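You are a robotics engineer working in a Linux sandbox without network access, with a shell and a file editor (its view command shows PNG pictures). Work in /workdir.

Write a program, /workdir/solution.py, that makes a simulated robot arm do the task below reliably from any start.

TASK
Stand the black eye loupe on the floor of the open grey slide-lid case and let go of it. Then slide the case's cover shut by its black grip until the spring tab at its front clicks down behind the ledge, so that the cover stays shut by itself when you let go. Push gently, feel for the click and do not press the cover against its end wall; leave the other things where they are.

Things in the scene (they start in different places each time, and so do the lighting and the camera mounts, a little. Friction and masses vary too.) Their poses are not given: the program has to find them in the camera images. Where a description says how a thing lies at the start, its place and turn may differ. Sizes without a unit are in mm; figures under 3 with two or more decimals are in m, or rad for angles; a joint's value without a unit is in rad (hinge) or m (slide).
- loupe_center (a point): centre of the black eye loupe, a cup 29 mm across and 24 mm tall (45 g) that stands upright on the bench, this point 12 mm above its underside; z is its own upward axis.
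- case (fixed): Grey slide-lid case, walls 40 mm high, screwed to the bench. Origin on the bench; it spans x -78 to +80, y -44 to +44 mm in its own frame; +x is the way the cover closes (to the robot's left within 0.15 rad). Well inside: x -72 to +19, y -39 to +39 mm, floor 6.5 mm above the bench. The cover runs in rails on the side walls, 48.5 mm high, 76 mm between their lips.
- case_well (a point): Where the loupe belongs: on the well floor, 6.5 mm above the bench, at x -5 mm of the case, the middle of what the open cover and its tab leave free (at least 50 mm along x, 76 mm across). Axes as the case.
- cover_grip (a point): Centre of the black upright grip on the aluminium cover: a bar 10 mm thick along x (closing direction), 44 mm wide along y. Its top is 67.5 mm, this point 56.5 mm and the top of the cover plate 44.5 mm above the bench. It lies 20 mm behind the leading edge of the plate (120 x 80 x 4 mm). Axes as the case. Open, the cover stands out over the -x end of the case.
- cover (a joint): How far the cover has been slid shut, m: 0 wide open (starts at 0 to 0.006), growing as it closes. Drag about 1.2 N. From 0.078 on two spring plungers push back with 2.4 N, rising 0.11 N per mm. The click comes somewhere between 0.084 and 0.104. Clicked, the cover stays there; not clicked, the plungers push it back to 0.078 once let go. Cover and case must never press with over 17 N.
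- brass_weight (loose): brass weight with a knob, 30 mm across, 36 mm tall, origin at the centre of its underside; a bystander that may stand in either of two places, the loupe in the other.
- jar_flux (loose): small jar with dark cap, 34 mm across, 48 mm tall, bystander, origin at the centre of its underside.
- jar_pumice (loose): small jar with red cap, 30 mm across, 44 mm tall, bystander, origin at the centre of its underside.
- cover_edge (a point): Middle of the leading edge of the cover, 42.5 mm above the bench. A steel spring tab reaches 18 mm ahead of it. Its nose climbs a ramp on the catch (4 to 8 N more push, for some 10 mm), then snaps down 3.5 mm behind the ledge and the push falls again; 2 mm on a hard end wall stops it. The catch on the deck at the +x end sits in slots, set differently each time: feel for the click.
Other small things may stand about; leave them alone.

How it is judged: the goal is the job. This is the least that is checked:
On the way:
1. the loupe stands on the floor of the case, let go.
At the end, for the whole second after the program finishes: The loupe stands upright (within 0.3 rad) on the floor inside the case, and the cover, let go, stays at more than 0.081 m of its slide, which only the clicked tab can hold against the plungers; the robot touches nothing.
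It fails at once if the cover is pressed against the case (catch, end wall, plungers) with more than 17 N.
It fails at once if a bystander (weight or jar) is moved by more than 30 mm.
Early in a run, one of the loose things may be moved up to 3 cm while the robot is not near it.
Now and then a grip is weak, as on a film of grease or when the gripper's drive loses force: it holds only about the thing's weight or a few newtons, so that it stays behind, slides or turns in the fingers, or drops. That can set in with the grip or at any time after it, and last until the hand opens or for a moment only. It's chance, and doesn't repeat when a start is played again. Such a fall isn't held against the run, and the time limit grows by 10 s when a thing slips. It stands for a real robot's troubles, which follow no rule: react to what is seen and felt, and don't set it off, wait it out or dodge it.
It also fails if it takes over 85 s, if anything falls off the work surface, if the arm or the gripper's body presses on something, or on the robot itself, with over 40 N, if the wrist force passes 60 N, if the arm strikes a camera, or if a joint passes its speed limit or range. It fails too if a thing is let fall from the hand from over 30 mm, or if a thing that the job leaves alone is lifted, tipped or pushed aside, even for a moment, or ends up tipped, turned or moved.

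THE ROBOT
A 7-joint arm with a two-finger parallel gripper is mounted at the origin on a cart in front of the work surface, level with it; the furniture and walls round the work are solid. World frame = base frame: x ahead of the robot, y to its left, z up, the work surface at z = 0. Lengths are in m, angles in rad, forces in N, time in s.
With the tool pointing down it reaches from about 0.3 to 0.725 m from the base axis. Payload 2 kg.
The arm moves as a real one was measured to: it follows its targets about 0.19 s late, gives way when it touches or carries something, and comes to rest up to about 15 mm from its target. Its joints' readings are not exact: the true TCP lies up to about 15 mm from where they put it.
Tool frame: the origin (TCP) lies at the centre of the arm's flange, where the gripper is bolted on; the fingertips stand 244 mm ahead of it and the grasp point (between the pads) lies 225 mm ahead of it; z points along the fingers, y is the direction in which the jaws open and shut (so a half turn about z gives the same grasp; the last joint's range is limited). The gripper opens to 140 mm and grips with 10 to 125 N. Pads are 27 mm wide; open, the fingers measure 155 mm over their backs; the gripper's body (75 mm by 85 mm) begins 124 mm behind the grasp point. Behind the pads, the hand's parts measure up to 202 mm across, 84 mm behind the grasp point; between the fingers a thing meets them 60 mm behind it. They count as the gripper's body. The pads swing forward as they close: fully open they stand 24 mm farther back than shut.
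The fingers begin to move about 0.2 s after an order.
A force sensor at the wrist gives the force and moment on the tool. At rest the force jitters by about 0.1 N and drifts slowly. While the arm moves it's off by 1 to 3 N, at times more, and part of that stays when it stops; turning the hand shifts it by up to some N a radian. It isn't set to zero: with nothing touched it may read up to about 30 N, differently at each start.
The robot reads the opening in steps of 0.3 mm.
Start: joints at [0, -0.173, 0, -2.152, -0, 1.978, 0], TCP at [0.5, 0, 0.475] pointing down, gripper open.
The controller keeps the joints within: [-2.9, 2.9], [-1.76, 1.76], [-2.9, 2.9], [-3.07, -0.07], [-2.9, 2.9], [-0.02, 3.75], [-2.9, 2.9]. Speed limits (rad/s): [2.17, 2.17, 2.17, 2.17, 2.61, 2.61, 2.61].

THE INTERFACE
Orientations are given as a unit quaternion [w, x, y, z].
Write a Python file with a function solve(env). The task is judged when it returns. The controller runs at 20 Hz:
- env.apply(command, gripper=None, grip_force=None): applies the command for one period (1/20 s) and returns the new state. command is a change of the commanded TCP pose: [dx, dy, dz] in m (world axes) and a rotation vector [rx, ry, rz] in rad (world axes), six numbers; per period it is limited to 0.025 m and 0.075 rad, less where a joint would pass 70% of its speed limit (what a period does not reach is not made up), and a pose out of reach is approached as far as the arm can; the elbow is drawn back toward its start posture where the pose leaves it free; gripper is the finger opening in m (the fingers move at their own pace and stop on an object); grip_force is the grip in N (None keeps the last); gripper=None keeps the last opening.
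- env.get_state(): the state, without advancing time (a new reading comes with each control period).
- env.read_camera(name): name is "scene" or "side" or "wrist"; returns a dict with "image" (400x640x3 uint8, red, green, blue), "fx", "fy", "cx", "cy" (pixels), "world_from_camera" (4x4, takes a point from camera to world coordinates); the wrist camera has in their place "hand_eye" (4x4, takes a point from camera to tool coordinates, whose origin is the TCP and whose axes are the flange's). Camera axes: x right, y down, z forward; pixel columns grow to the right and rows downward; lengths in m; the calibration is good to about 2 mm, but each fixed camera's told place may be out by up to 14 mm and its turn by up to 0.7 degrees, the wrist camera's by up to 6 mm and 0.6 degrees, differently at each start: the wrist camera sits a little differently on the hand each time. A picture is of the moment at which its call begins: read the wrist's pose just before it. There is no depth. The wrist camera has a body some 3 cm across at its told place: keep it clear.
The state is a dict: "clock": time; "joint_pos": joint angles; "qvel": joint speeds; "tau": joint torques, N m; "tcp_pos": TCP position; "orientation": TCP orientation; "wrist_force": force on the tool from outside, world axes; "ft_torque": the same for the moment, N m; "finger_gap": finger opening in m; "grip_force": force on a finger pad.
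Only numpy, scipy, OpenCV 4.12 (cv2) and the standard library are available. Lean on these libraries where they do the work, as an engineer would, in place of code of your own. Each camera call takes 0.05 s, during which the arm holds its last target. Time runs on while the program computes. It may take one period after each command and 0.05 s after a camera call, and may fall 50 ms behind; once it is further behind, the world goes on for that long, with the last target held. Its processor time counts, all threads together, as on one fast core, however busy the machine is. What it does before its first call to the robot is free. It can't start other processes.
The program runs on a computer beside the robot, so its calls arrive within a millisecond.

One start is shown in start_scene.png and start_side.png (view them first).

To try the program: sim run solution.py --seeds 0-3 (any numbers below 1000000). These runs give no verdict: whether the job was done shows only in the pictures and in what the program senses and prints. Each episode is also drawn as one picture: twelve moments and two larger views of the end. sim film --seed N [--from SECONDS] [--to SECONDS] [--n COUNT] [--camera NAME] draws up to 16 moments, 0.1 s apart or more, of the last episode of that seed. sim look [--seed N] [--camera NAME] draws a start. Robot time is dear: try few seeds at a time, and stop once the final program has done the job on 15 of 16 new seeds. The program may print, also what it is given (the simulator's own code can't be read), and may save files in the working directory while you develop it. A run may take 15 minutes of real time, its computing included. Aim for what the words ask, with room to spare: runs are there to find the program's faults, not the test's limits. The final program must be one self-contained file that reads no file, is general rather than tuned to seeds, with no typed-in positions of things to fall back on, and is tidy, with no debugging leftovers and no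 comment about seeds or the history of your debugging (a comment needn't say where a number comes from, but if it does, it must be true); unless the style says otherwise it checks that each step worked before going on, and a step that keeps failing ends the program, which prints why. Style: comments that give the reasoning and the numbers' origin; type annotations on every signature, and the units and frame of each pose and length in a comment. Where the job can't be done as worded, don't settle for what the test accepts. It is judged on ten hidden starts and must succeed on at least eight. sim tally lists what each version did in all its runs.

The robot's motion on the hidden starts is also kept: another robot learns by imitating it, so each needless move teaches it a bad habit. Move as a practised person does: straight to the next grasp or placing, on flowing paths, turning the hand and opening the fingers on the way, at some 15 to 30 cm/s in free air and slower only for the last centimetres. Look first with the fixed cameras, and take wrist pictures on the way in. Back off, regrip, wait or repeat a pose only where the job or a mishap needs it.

View /workdir/start_scene.png

View /workdir/start_side.png

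```bash
cd /workdir; ls -la; sim --help; sim run --help; sim look --help; sim film --help; python3 -V; nproc
```

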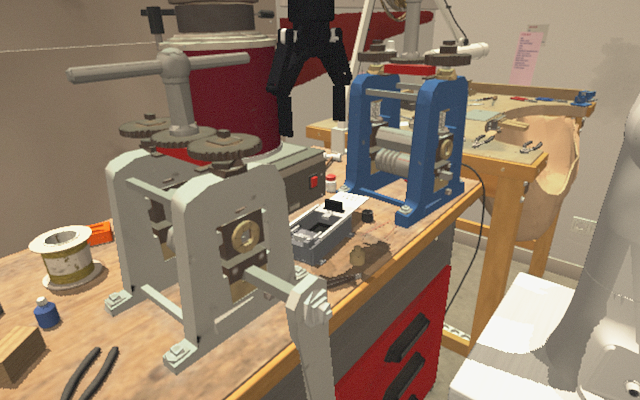

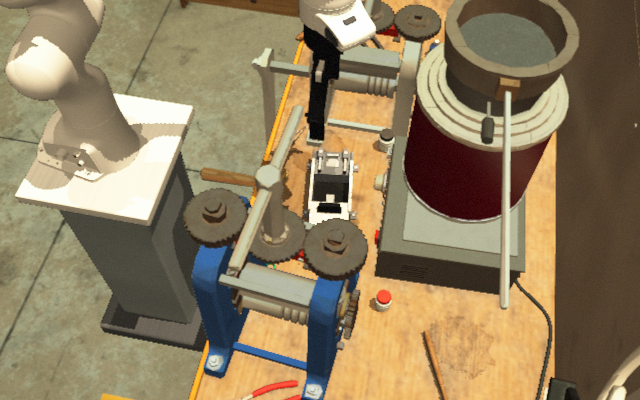

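```text
total 860
drwxr-xr-x  3 agent agent   4096 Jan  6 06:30 .
drwxr-xr-x 23 root  root    4096 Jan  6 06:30 ..
drwxr-xr-x  2 agent agent   4096 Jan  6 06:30 pics
-rw-r--r--  1 agent agent 437143 Jan  1  1970 start_scene.png
-rw-r--r--  1 agent agent 426959 Jan  1  1970 start_side.png
usage: sim [-h] {run,look,film,tally} ...

positional arguments:
  {run,look,film,tally}

options:
  -h, --help            show this help message and exit
usage: sim run [-h] [--seeds SEEDS] [--film] program

positional arguments:
  program

options:
  -h, --help     show this help message and exit
  --seeds SEEDS
  --film
usage: sim look [-h] [--seed SEED] [--camera CAMERA]

options:
  -h, --help       show this help message and exit
  --seed SEED
  --camera CAMERA
usage: sim film [-h] [--seed SEED] [--from START] [--to STOP] [--n N]
                [--camera CAMERA]

options:
  -h, --help       show this help message and exit
  --seed SEED
  --from START
  --to STOP
  --n N
  --camera CAMERA
Python 3.13.15
4
```

```bash
cd /workdir; for s in 1 2 3; do sim look --seed $s; done; sim look --seed 1 --camera wrist; ls pics; sim tally
```

```text
picture: /workdir/pics/look_1.png
picture: /workdir/pics/look_2.png
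picture: /workdir/pics/look_3.png
picture: /workdir/pics/look_4.png
look_1.png
look_2.png
look_3.png
look_4.png
no runs yet
```

View /workdir/pics/look_1.png

View /workdir/pics/look_2.png

View /workdir/pics/look_4.png

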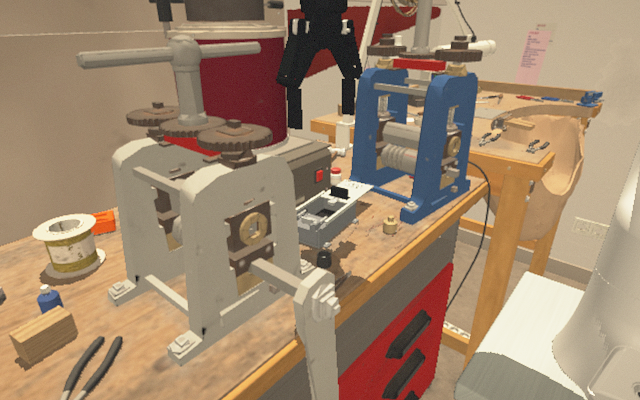

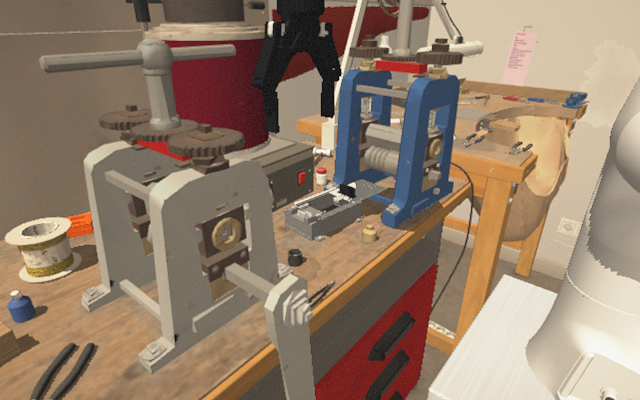

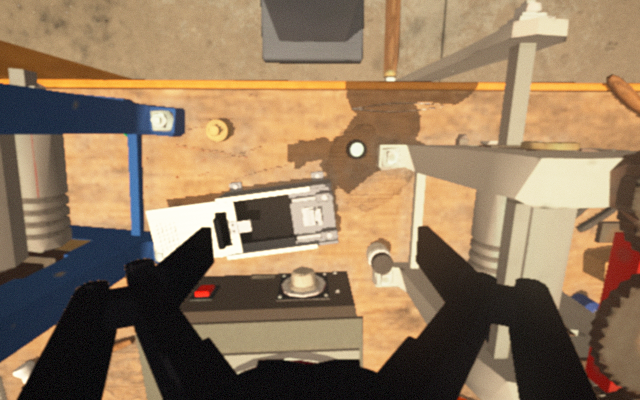

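```bash
cd /workdir; mkdir -p data; cat > probe0.py <<'E'
import numpy as np, pickle, os, time
def solve(env):
    s=env.get_state()
    d={'state':s}
    for n in ('wrist','scene','side'):
        d[n]=env.read_camera(n)
    k=len([f for f in os.listdir('data') if f.startswith('start')])
    pickle.dump(d,open(f'data/start{k}.pkl','wb'))
    if k==0:
        np.set_printoptions(precision=4,suppress=True)
        print(s)
        for n in ('wrist','scene','side'):
            print(n,{a:b for a,b in d[n].items() if a!='image'})
E
sim run probe0.py --seeds 0-7; ls data pics
```

```text
seed 0: ran (1.45 s)
  peaks (forces smoothed over 0.04 s; joint_speed as a share of its limit): {'wrist_N': 0.02, 'joint_speed': 0.0}
seed 1: ran (1.45 s)
  peaks (forces smoothed over 0.04 s; joint_speed as a share of its limit): {'wrist_N': 0.02, 'joint_speed': 0.0}
  printed:
    {'clock': 0.0, 'joint_pos': array([ 0.    , -0.1735,  0.    , -2.1508,  0.    ,  1.9786, -0.    ]), 'qvel': array([-0.0019,  0.0001,  0.0026,  0.0023,  0.0018,  0.0017,  0.0008]), 'tau': array([ -0.0197, -25.2854,  -0.1708,  23.7403,   0.6748,   2.4937,
            -0.0366]), 'tcp_pos': array([0.5002, 0.    , 0.4756]), 'orientation': array([-0.    ,  1.    ,  0.    ,  0.0007]), 'wrist_force': array([  2.0739, -13.3365,  -6.0346]), 'ft_torque': array([-0.0413,  0.0774, -0.2008]), 'grip_force': 0.0, 'finger_gap': 0.139988}
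    wrist {'fx': 306.9230667449134, 'fy': 306.9230667449134, 'cx': 319.7974076928173, 'cy': 198.4519634654103, 'hand_eye': array([[ 0.0001,  0.9733,  0.2296, -0.0757],
           [-1.    ,  0.0002, -0.0002, -0.001 ],
           [-0.0003, -0.2296,  0.9733,  0.0207],
           [ 0.    ,  0.    ,  0.    ,  1.    ]])}
    scene {'fx': 390.94473065174276, 'fy': 390.94473065174276, 'cx': 318.1306410958779, 'cy': 201.0994287752421, 'world_from_camera': array([[-0.762 , -0.2727,  0.5874,  0.0602],
           [-0.6475,  0.3319, -0.686 ,  0.5346],
           [-0.0079, -0.9031, -0.4294,  0.4129],
           [ 0.    ,  0.    ,  0.    ,  1.    ]])}
    side {'fx': 647.0415158275969, 'fy': 647.0415158275969, 'cx': 325.97057424695805, 'cy': 193.2394195656208, 'world_from_camera': array([[ 0.9873,  0.1317, -0.0886,  0.6403],
           [ 0.1584, -0.8516,  0.4997, -0.7496],
           [-0.0096, -0.5074, -0.8616,  1.1947],
           [ 0.    ,  0.    ,  0.    ,  1.    ]])}
seed 2: ran (1.45 s)
  peaks (forces smoothed over 0.04 s; joint_speed as a share of its limit): {'wrist_N': 0.02, 'joint_speed': 0.0}
seed 3: ran (1.45 s)
  peaks (forces smoothed over 0.04 s; joint_speed as a share of its limit): {'wrist_N': 0.02, 'joint_speed': 0.0}
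seed 4: ran (1.45 s)
  peaks (forces smoothed over 0.04 s; joint_speed as a share of its limit): {'wrist_N': 0.02, 'joint_speed': 0.0}
seed 5: ran (1.45 s)
  peaks (forces smoothed over 0.04 s; joint_speed as a share of its limit): {'wrist_N': 0.02, 'joint_speed': 0.0}
seed 6: ran (1.45 s)
  peaks (forces smoothed over 0.04 s; joint_speed as a share of its limit): {'wrist_N': 0.02, 'joint_speed': 0.0}
seed 7: ran (1.45 s)
  peaks (forces smoothed over 0.04 s; joint_speed as a share of its limit): {'wrist_N': 0.02, 'joint_speed': 0.0}
8 run
data:
start0.pkl
start1.pkl
start2.pkl
start3.pkl
start4.pkl
start5.pkl
start6.pkl
start7.pkl

pics:
look_1.png
look_2.png
look_3.png
look_4.png
```

```bash
cd /workdir; cat > v.py <<'E'
import pickle,cv2,numpy as np
D=[pickle.load(open(f'data/start{k}.pkl','rb')) for k in range(8)]
ims=[cv2.resize(d['wrist']['image'][60:320,100:460,::-1],None,fx=2,fy=2,interpolation=cv2.INTER_CUBIC) for d in D]
cv2.imwrite('a.png',np.vstack([np.hstack(ims[i:i+2]) for i in (0,2)]))
cv2.imwrite('b.png',np.vstack([np.hstack(ims[i:i+2]) for i in (4,6)]))
np.set_printoptions(precision=4,suppress=True)
for d in D: print(d['wrist']['fx'],d['wrist']['cx'],d['wrist']['cy'],d['wrist']['hand_eye'][:3,3],d['wrist']['hand_eye'][:3,2],d['state']['tcp_pos'],d['scene']['world_from_camera'][:3,3])
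E
python3 v.py
```

View /workdir/a.png

View /workdir/b.png

```text
306.9230667449134 319.7974076928173 198.4519634654103 [-0.0757 -0.001   0.0207] [ 0.2296 -0.0002  0.9733] [0.5002 0.     0.4756] [0.0602 0.5346 0.4129]
306.9230667449134 319.7974076928173 198.4519634654103 [-0.0758 -0.001   0.0207] [ 0.2296 -0.0002  0.9733] [0.5002 0.     0.4756] [0.0455 0.5335 0.4234]
306.9230667449134 319.7974076928173 198.4519634654103 [-0.0758 -0.001   0.0207] [ 0.2296 -0.0002  0.9733] [0.5002 0.     0.4756] [0.0333 0.52   0.4186]
306.9230667449134 319.7974076928173 198.4519634654103 [-0.0757 -0.001   0.0207] [ 0.2296 -0.0002  0.9733] [0.5002 0.     0.4756] [0.0405 0.5139 0.4179]
306.9230667449134 319.7974076928173 198.4519634654103 [-0.0757 -0.001   0.0207] [ 0.2296 -0.0002  0.9733] [0.5002 0.     0.4756] [0.0511 0.5419 0.4418]
306.9230667449134 319.7974076928173 198.4519634654103 [-0.0758 -0.001   0.0207] [ 0.2296 -0.0002  0.9733] [0.5002 0.     0.4756] [0.0512 0.5466 0.4159]
306.9230667449134 319.7974076928173 198.4519634654103 [-0.0757 -0.001   0.0207] [ 0.2296 -0.0002  0.9733] [ 0.5002 -0.      0.4756] [0.0601 0.5485 0.4421]
306.9230667449134 319.7974076928173 198.4519634654103 [-0.0757 -0.001   0.0207] [ 0.2296 -0.0002  0.9733] [ 0.5002 -0.      0.4756] [0.0245 0.5272 0.4099]
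```

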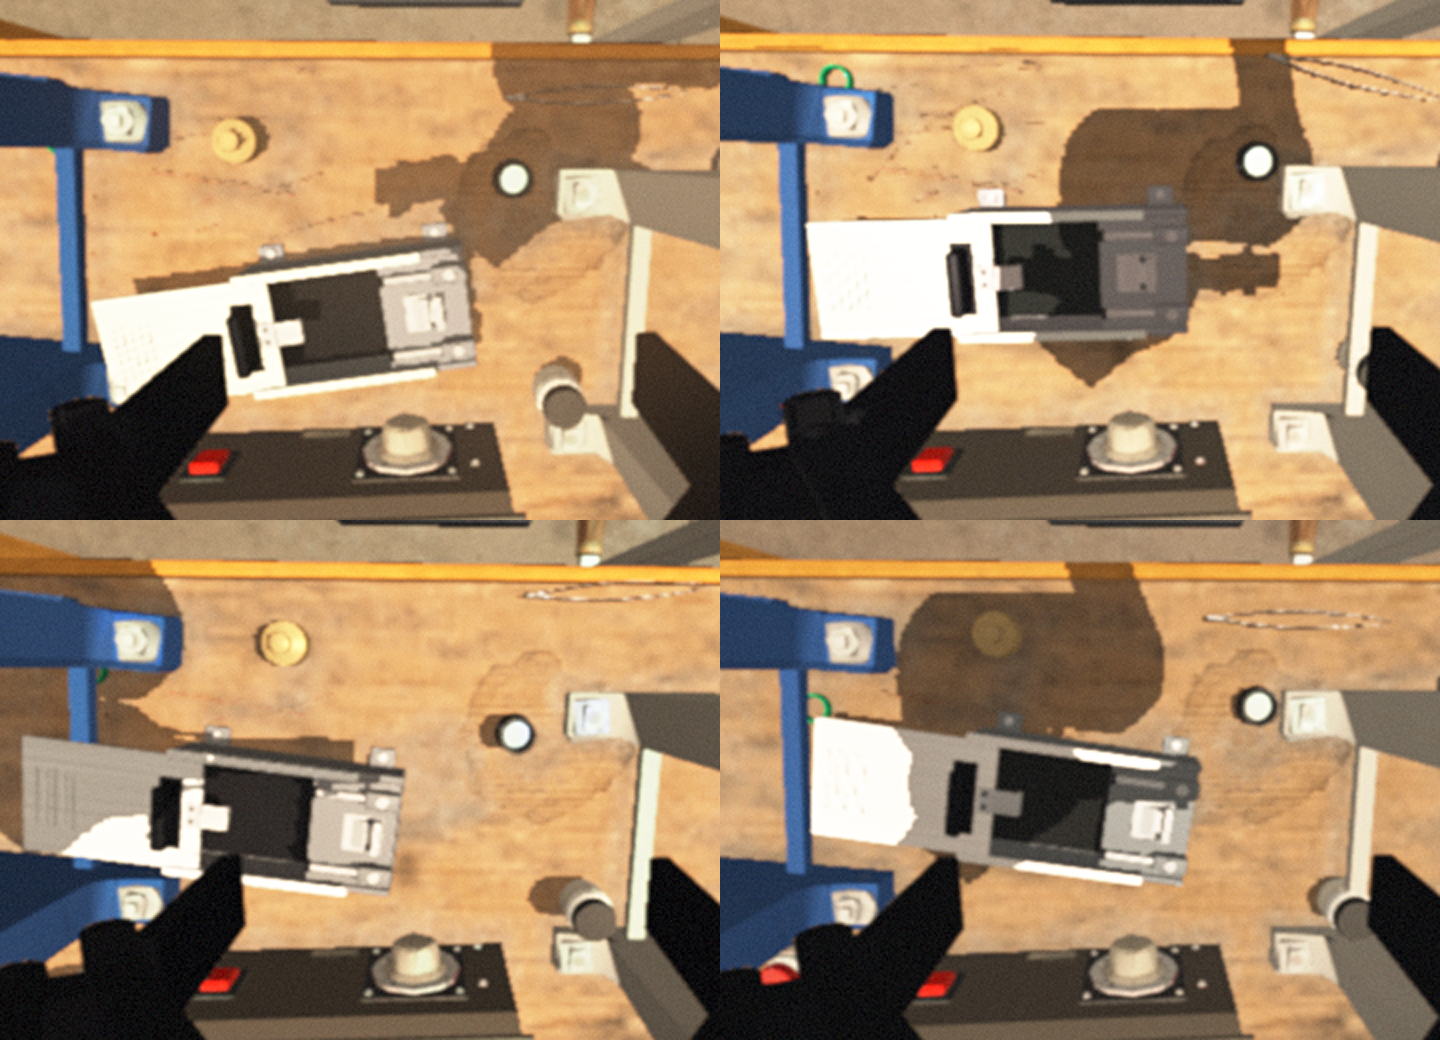

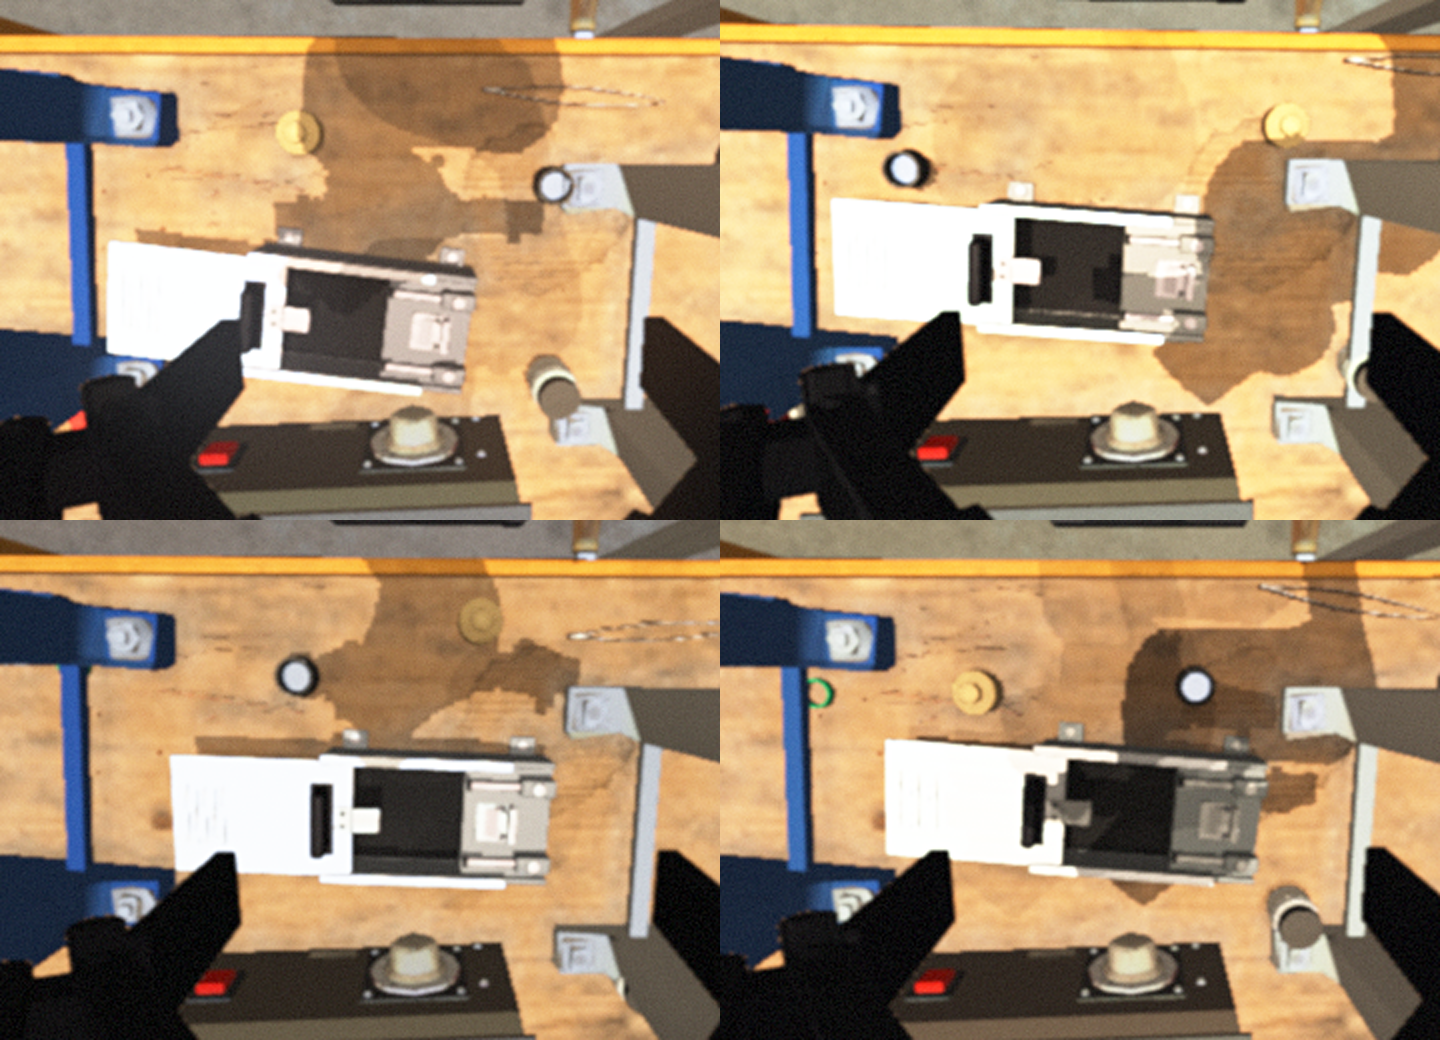

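```bash
cd /workdir; cat > v2.py <<'E'
import pickle,cv2,numpy as np
from scipy.spatial.transform import Rotation as R
D=[pickle.load(open(f'data/start{k}.pkl','rb')) for k in range(8)]
def T(s):
    M=np.eye(4);q=s['orientation'];M[:3,:3]=R.from_quat([*q[1:],q[0]]).as_matrix();M[:3,3]=s['tcp_pos'];return M
def cam(d,n):
    c=d[n];return (T(d['state'])@c['hand_eye'] if n=='wrist' else c['world_from_camera']),c
def back(d,n,u,v,z):
    M,c=cam(d,n);r=M[:3,:3]@[(u-c['cx'])/c['fx'],(v-c['cy'])/c['fy'],1];return M[:3,3]+r*(z-M[2,3])/r[2]
if __name__=='__main__':
    np.set_printoptions(precision=3,suppress=True)
    L=[(513,178),(537,160),(515,213),(537,186),(553,185),(187,168),(297,157),(475,166)]
    W=[(234,138),(256,127),(283,123),(276,113),(298,132),(566,124),(480,99),(254,172)]
    G=[(246,342),(241,280),(165,292),(242,278),(253,316),(260,269),(321,300),(314,290)]
    for d,l,w,g in zip(D,L,W,G): print(back(d,'wrist',l[0]/2+100,l[1]/2+60,.024),back(d,'wrist',w[0]/2+100,w[1]/2+60,.02),back(d,'wrist',g[0]/2+100,g[1]/2+60,.06))
    d=D[0]
    for n in ('wrist','scene','side'): cv2.imwrite(n+'.png',cv2.resize(d[n]['image'][:,:,::-1],None,fx=2,fy=2,interpolation=cv2.INTER_CUBIC))
E
python3 v2.py
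```

View /workdir/wrist.png

View /workdir/scene.png

View /workdir/side.png

```text
[0.456 0.052 0.024] [ 0.429 -0.141  0.02 ] [ 0.563 -0.13   0.06 ]
[0.444 0.068 0.024] [ 0.422 -0.125  0.02 ] [ 0.52 -0.13  0.06]
[0.48  0.054 0.024] [ 0.419 -0.106  0.02 ] [ 0.528 -0.181  0.06 ]
[0.462 0.069 0.024] [ 0.412 -0.111  0.02 ] [ 0.519 -0.13   0.06 ]
[0.461 0.08  0.024] [ 0.425 -0.096  0.02 ] [ 0.545 -0.124  0.06 ]
[ 0.449 -0.174  0.024] [0.42  0.088 0.02 ] [ 0.513 -0.117  0.06 ]
[ 0.442 -0.097  0.024] [0.403 0.029 0.02 ] [ 0.534 -0.078  0.06 ]
[0.448 0.026 0.024] [ 0.452 -0.129  0.02 ] [ 0.527 -0.082  0.06 ]
```

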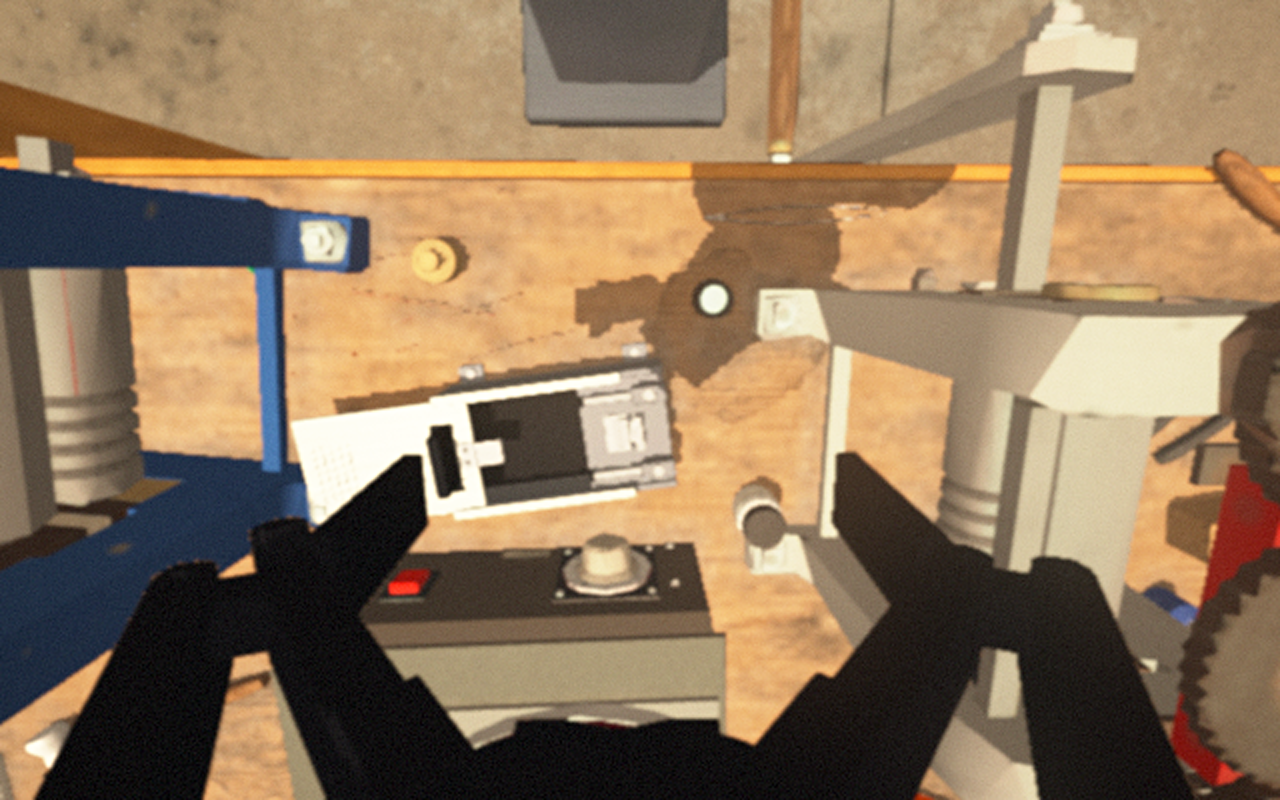

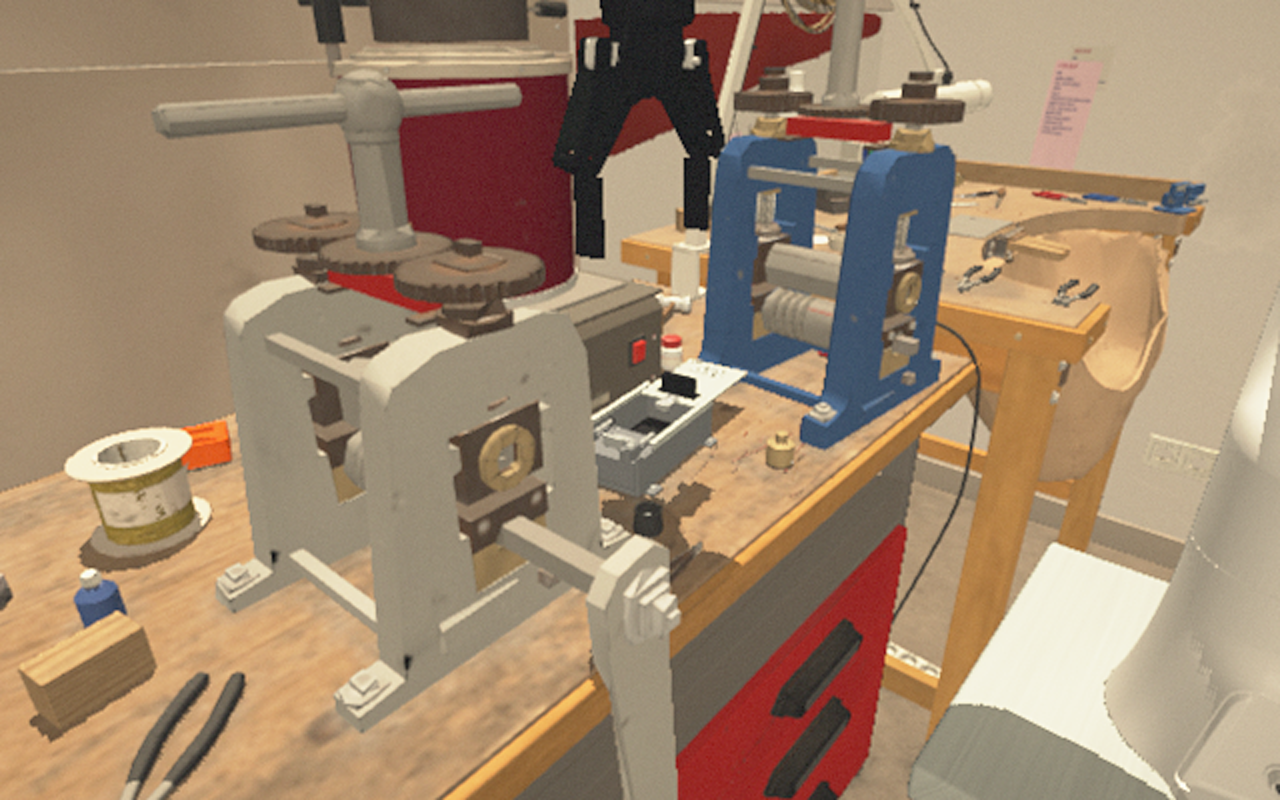

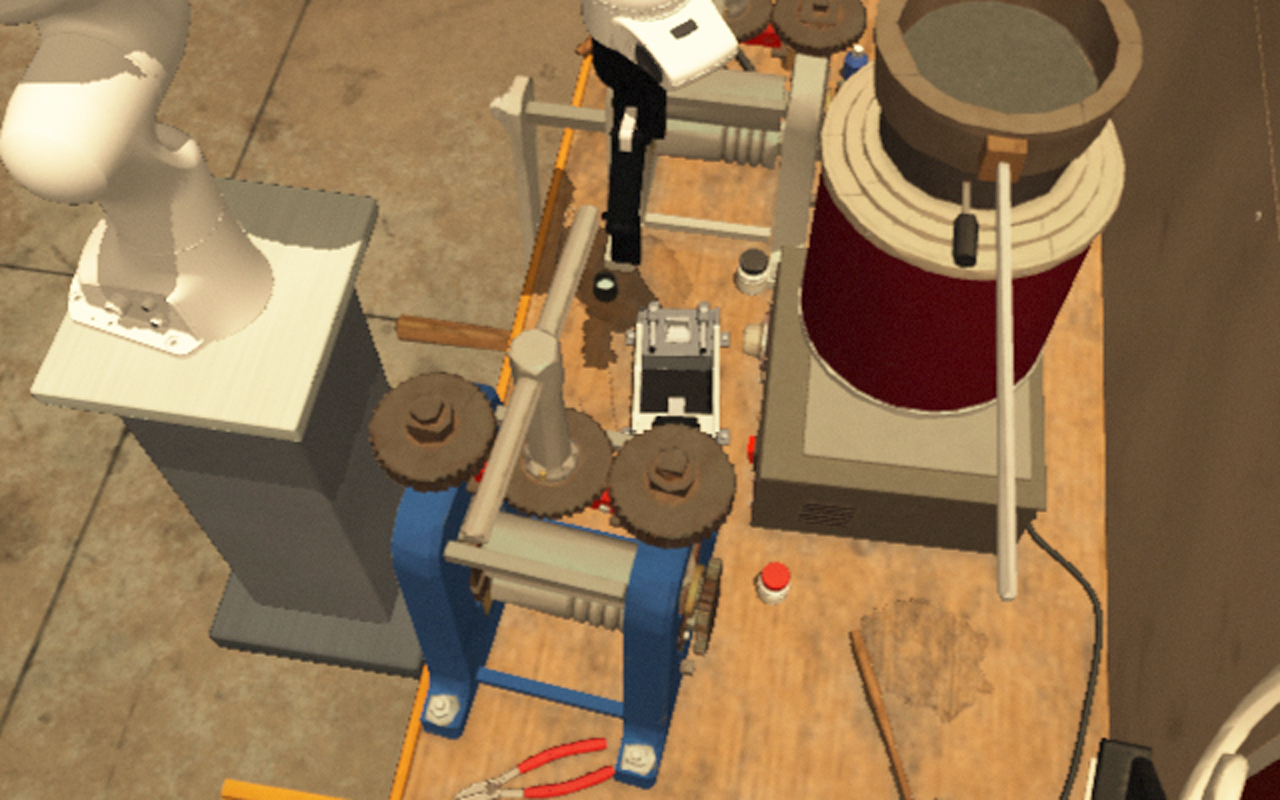

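```bash
cd /workdir; cat > v3.py <<'E'
from v2 import *
np.set_printoptions(precision=3,suppress=True)
d=D[0]
def tri(*obs):
    A=np.zeros((3,3));b=np.zeros(3);rs=[]
    for n,u,v in obs:
        M,c=cam(d,n);r=M[:3,:3]@[(u/2-c['cx'])/c['fx'],(v/2-c['cy'])/c['fy'],1];r/=np.linalg.norm(r);P=np.eye(3)-np.outer(r,r);A+=P;b+=P@M[:3,3];rs.append((P,M[:3,3]))
    x=np.linalg.solve(A,b);return x,[round(float(np.linalg.norm(P@(x-o))),3) for P,o in rs]
print('blue gear near',tri(('scene',918,100),('side',432,425)))
print('blue gear far',tri(('scene',775,92),('side',672,480)))
print('blue post base',tri(('scene',845,105),('side',550,462)))
print('grey gear near',tri(('scene',468,262),('side',740,10)))
print('grey gear far',tri(('scene',315,222),('side',820,15)))
print('crank',tri(('scene',660,605),('side',505,103),('wrist',1065,15)))
print('loupe',tri(('scene',648,505),('side',605,285),('wrist',713,298)))
print('red button',tri(('scene',638,350),('side',753,448),('wrist',408,582)))
print('box corner',tri(('scene',660,292),('side',757,482),('wrist',275,650)))
print('grey frame top inner',tri(('scene',575,318),('wrist',1080,318)))
print('blue foot bolt',tri(('scene',822,410),('wrist',322,240)))
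for nm,u,v,z in [('grey foot tip',760,290,.015),('grey foot tip',760,338,.015),('grey frame base',820,290,.02),('blue foot',365,218,.015),('blue foot',365,270,.015),('blue frame base',275,210,.03),('box',695,545,0),('knob',605,535,.06),('crank handle',782,155,-0.05),('edge',640,165,0)]: print(nm,back(d,'wrist',u/2,v/2,z))
for z in (.4,.45,.5): print('blue T',z,back(d,'side',295,107,z),back(d,'side',267,175,z),back(d,'side',239,267,z))
for z in (.36,.38,.4): print('grey T',z,back(d,'scene',80,60,z),back(d,'scene',186,53,z),back(d,'scene',260,48,z))
for z in (.33,.36,.4): print('drum',z,back(d,'side',411,70,z),back(d,'side',562,85,z))
E
python3 v3.py
```

```text
blue gear near (array([ 0.397, -0.315,  0.346]), [0.002, 0.002])
blue gear far (array([ 0.581, -0.333,  0.345]), [0.001, 0.001])
blue post base (array([ 0.487, -0.328,  0.336]), [0.0, 0.0])
grey gear near (array([0.547, 0.195, 0.273]), [0.029, 0.029])
grey gear far (array([0.644, 0.231, 0.279]), [0.003, 0.003])
crank (array([0.302, 0.232, 0.089]), [0.001, 0.003, 0.003])
loupe (array([0.453, 0.056, 0.014]), [0.003, 0.006, 0.005])
red button (array([ 0.64 , -0.152,  0.066]), [0.009, 0.007, 0.011])
box corner (array([ 0.651, -0.213,  0.123]), [0.01, 0.01, 0.012])
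grey frame top inner (array([0.445, 0.159, 0.228]), [0.005, 0.005])
blue foot bolt (array([ 0.419, -0.215,  0.02 ]), [0.003, 0.003])
grey foot tip [0.451 0.086 0.015]
grey foot tip [0.485 0.088 0.015]
grey frame base [0.451 0.127 0.02 ]
blue foot [ 0.402 -0.188  0.015]
blue foot [ 0.437 -0.192  0.015]
blue frame base [ 0.398 -0.241  0.03 ]
box [0.655 0.046 0.   ]
knob [ 0.617 -0.023  0.06 ]
crank handle [ 0.352  0.111 -0.05 ]
edge [0.366 0.001 0.   ]
blue T 0.4 [ 0.487 -0.143  0.4  ] [ 0.469 -0.271  0.4  ] [ 0.462 -0.42   0.4  ]
blue T 0.45 [ 0.496 -0.181  0.45 ] [ 0.48  -0.302  0.45 ] [ 0.473 -0.44   0.45 ]
blue T 0.5 [ 0.506 -0.219  0.5  ] [ 0.491 -0.332  0.5  ] [ 0.484 -0.461  0.5  ]
grey T 0.36 [0.677 0.314 0.36 ] [0.653 0.164 0.36 ] [0.633 0.024 0.36 ]
grey T 0.38 [0.444 0.397 0.38 ] [0.429 0.304 0.38 ] [0.417 0.217 0.38 ]
grey T 0.4 [0.211 0.481 0.4  ] [0.205 0.444 0.4  ] [0.2  0.41 0.4 ]
drum 0.33 [0.658 0.021 0.33 ] [0.917 0.026 0.33 ]
drum 0.36 [ 0.658 -0.006  0.36 ] [ 0.907 -0.001  0.36 ]
drum 0.4 [ 0.657 -0.042  0.4  ] [ 0.894 -0.037  0.4  ]
```

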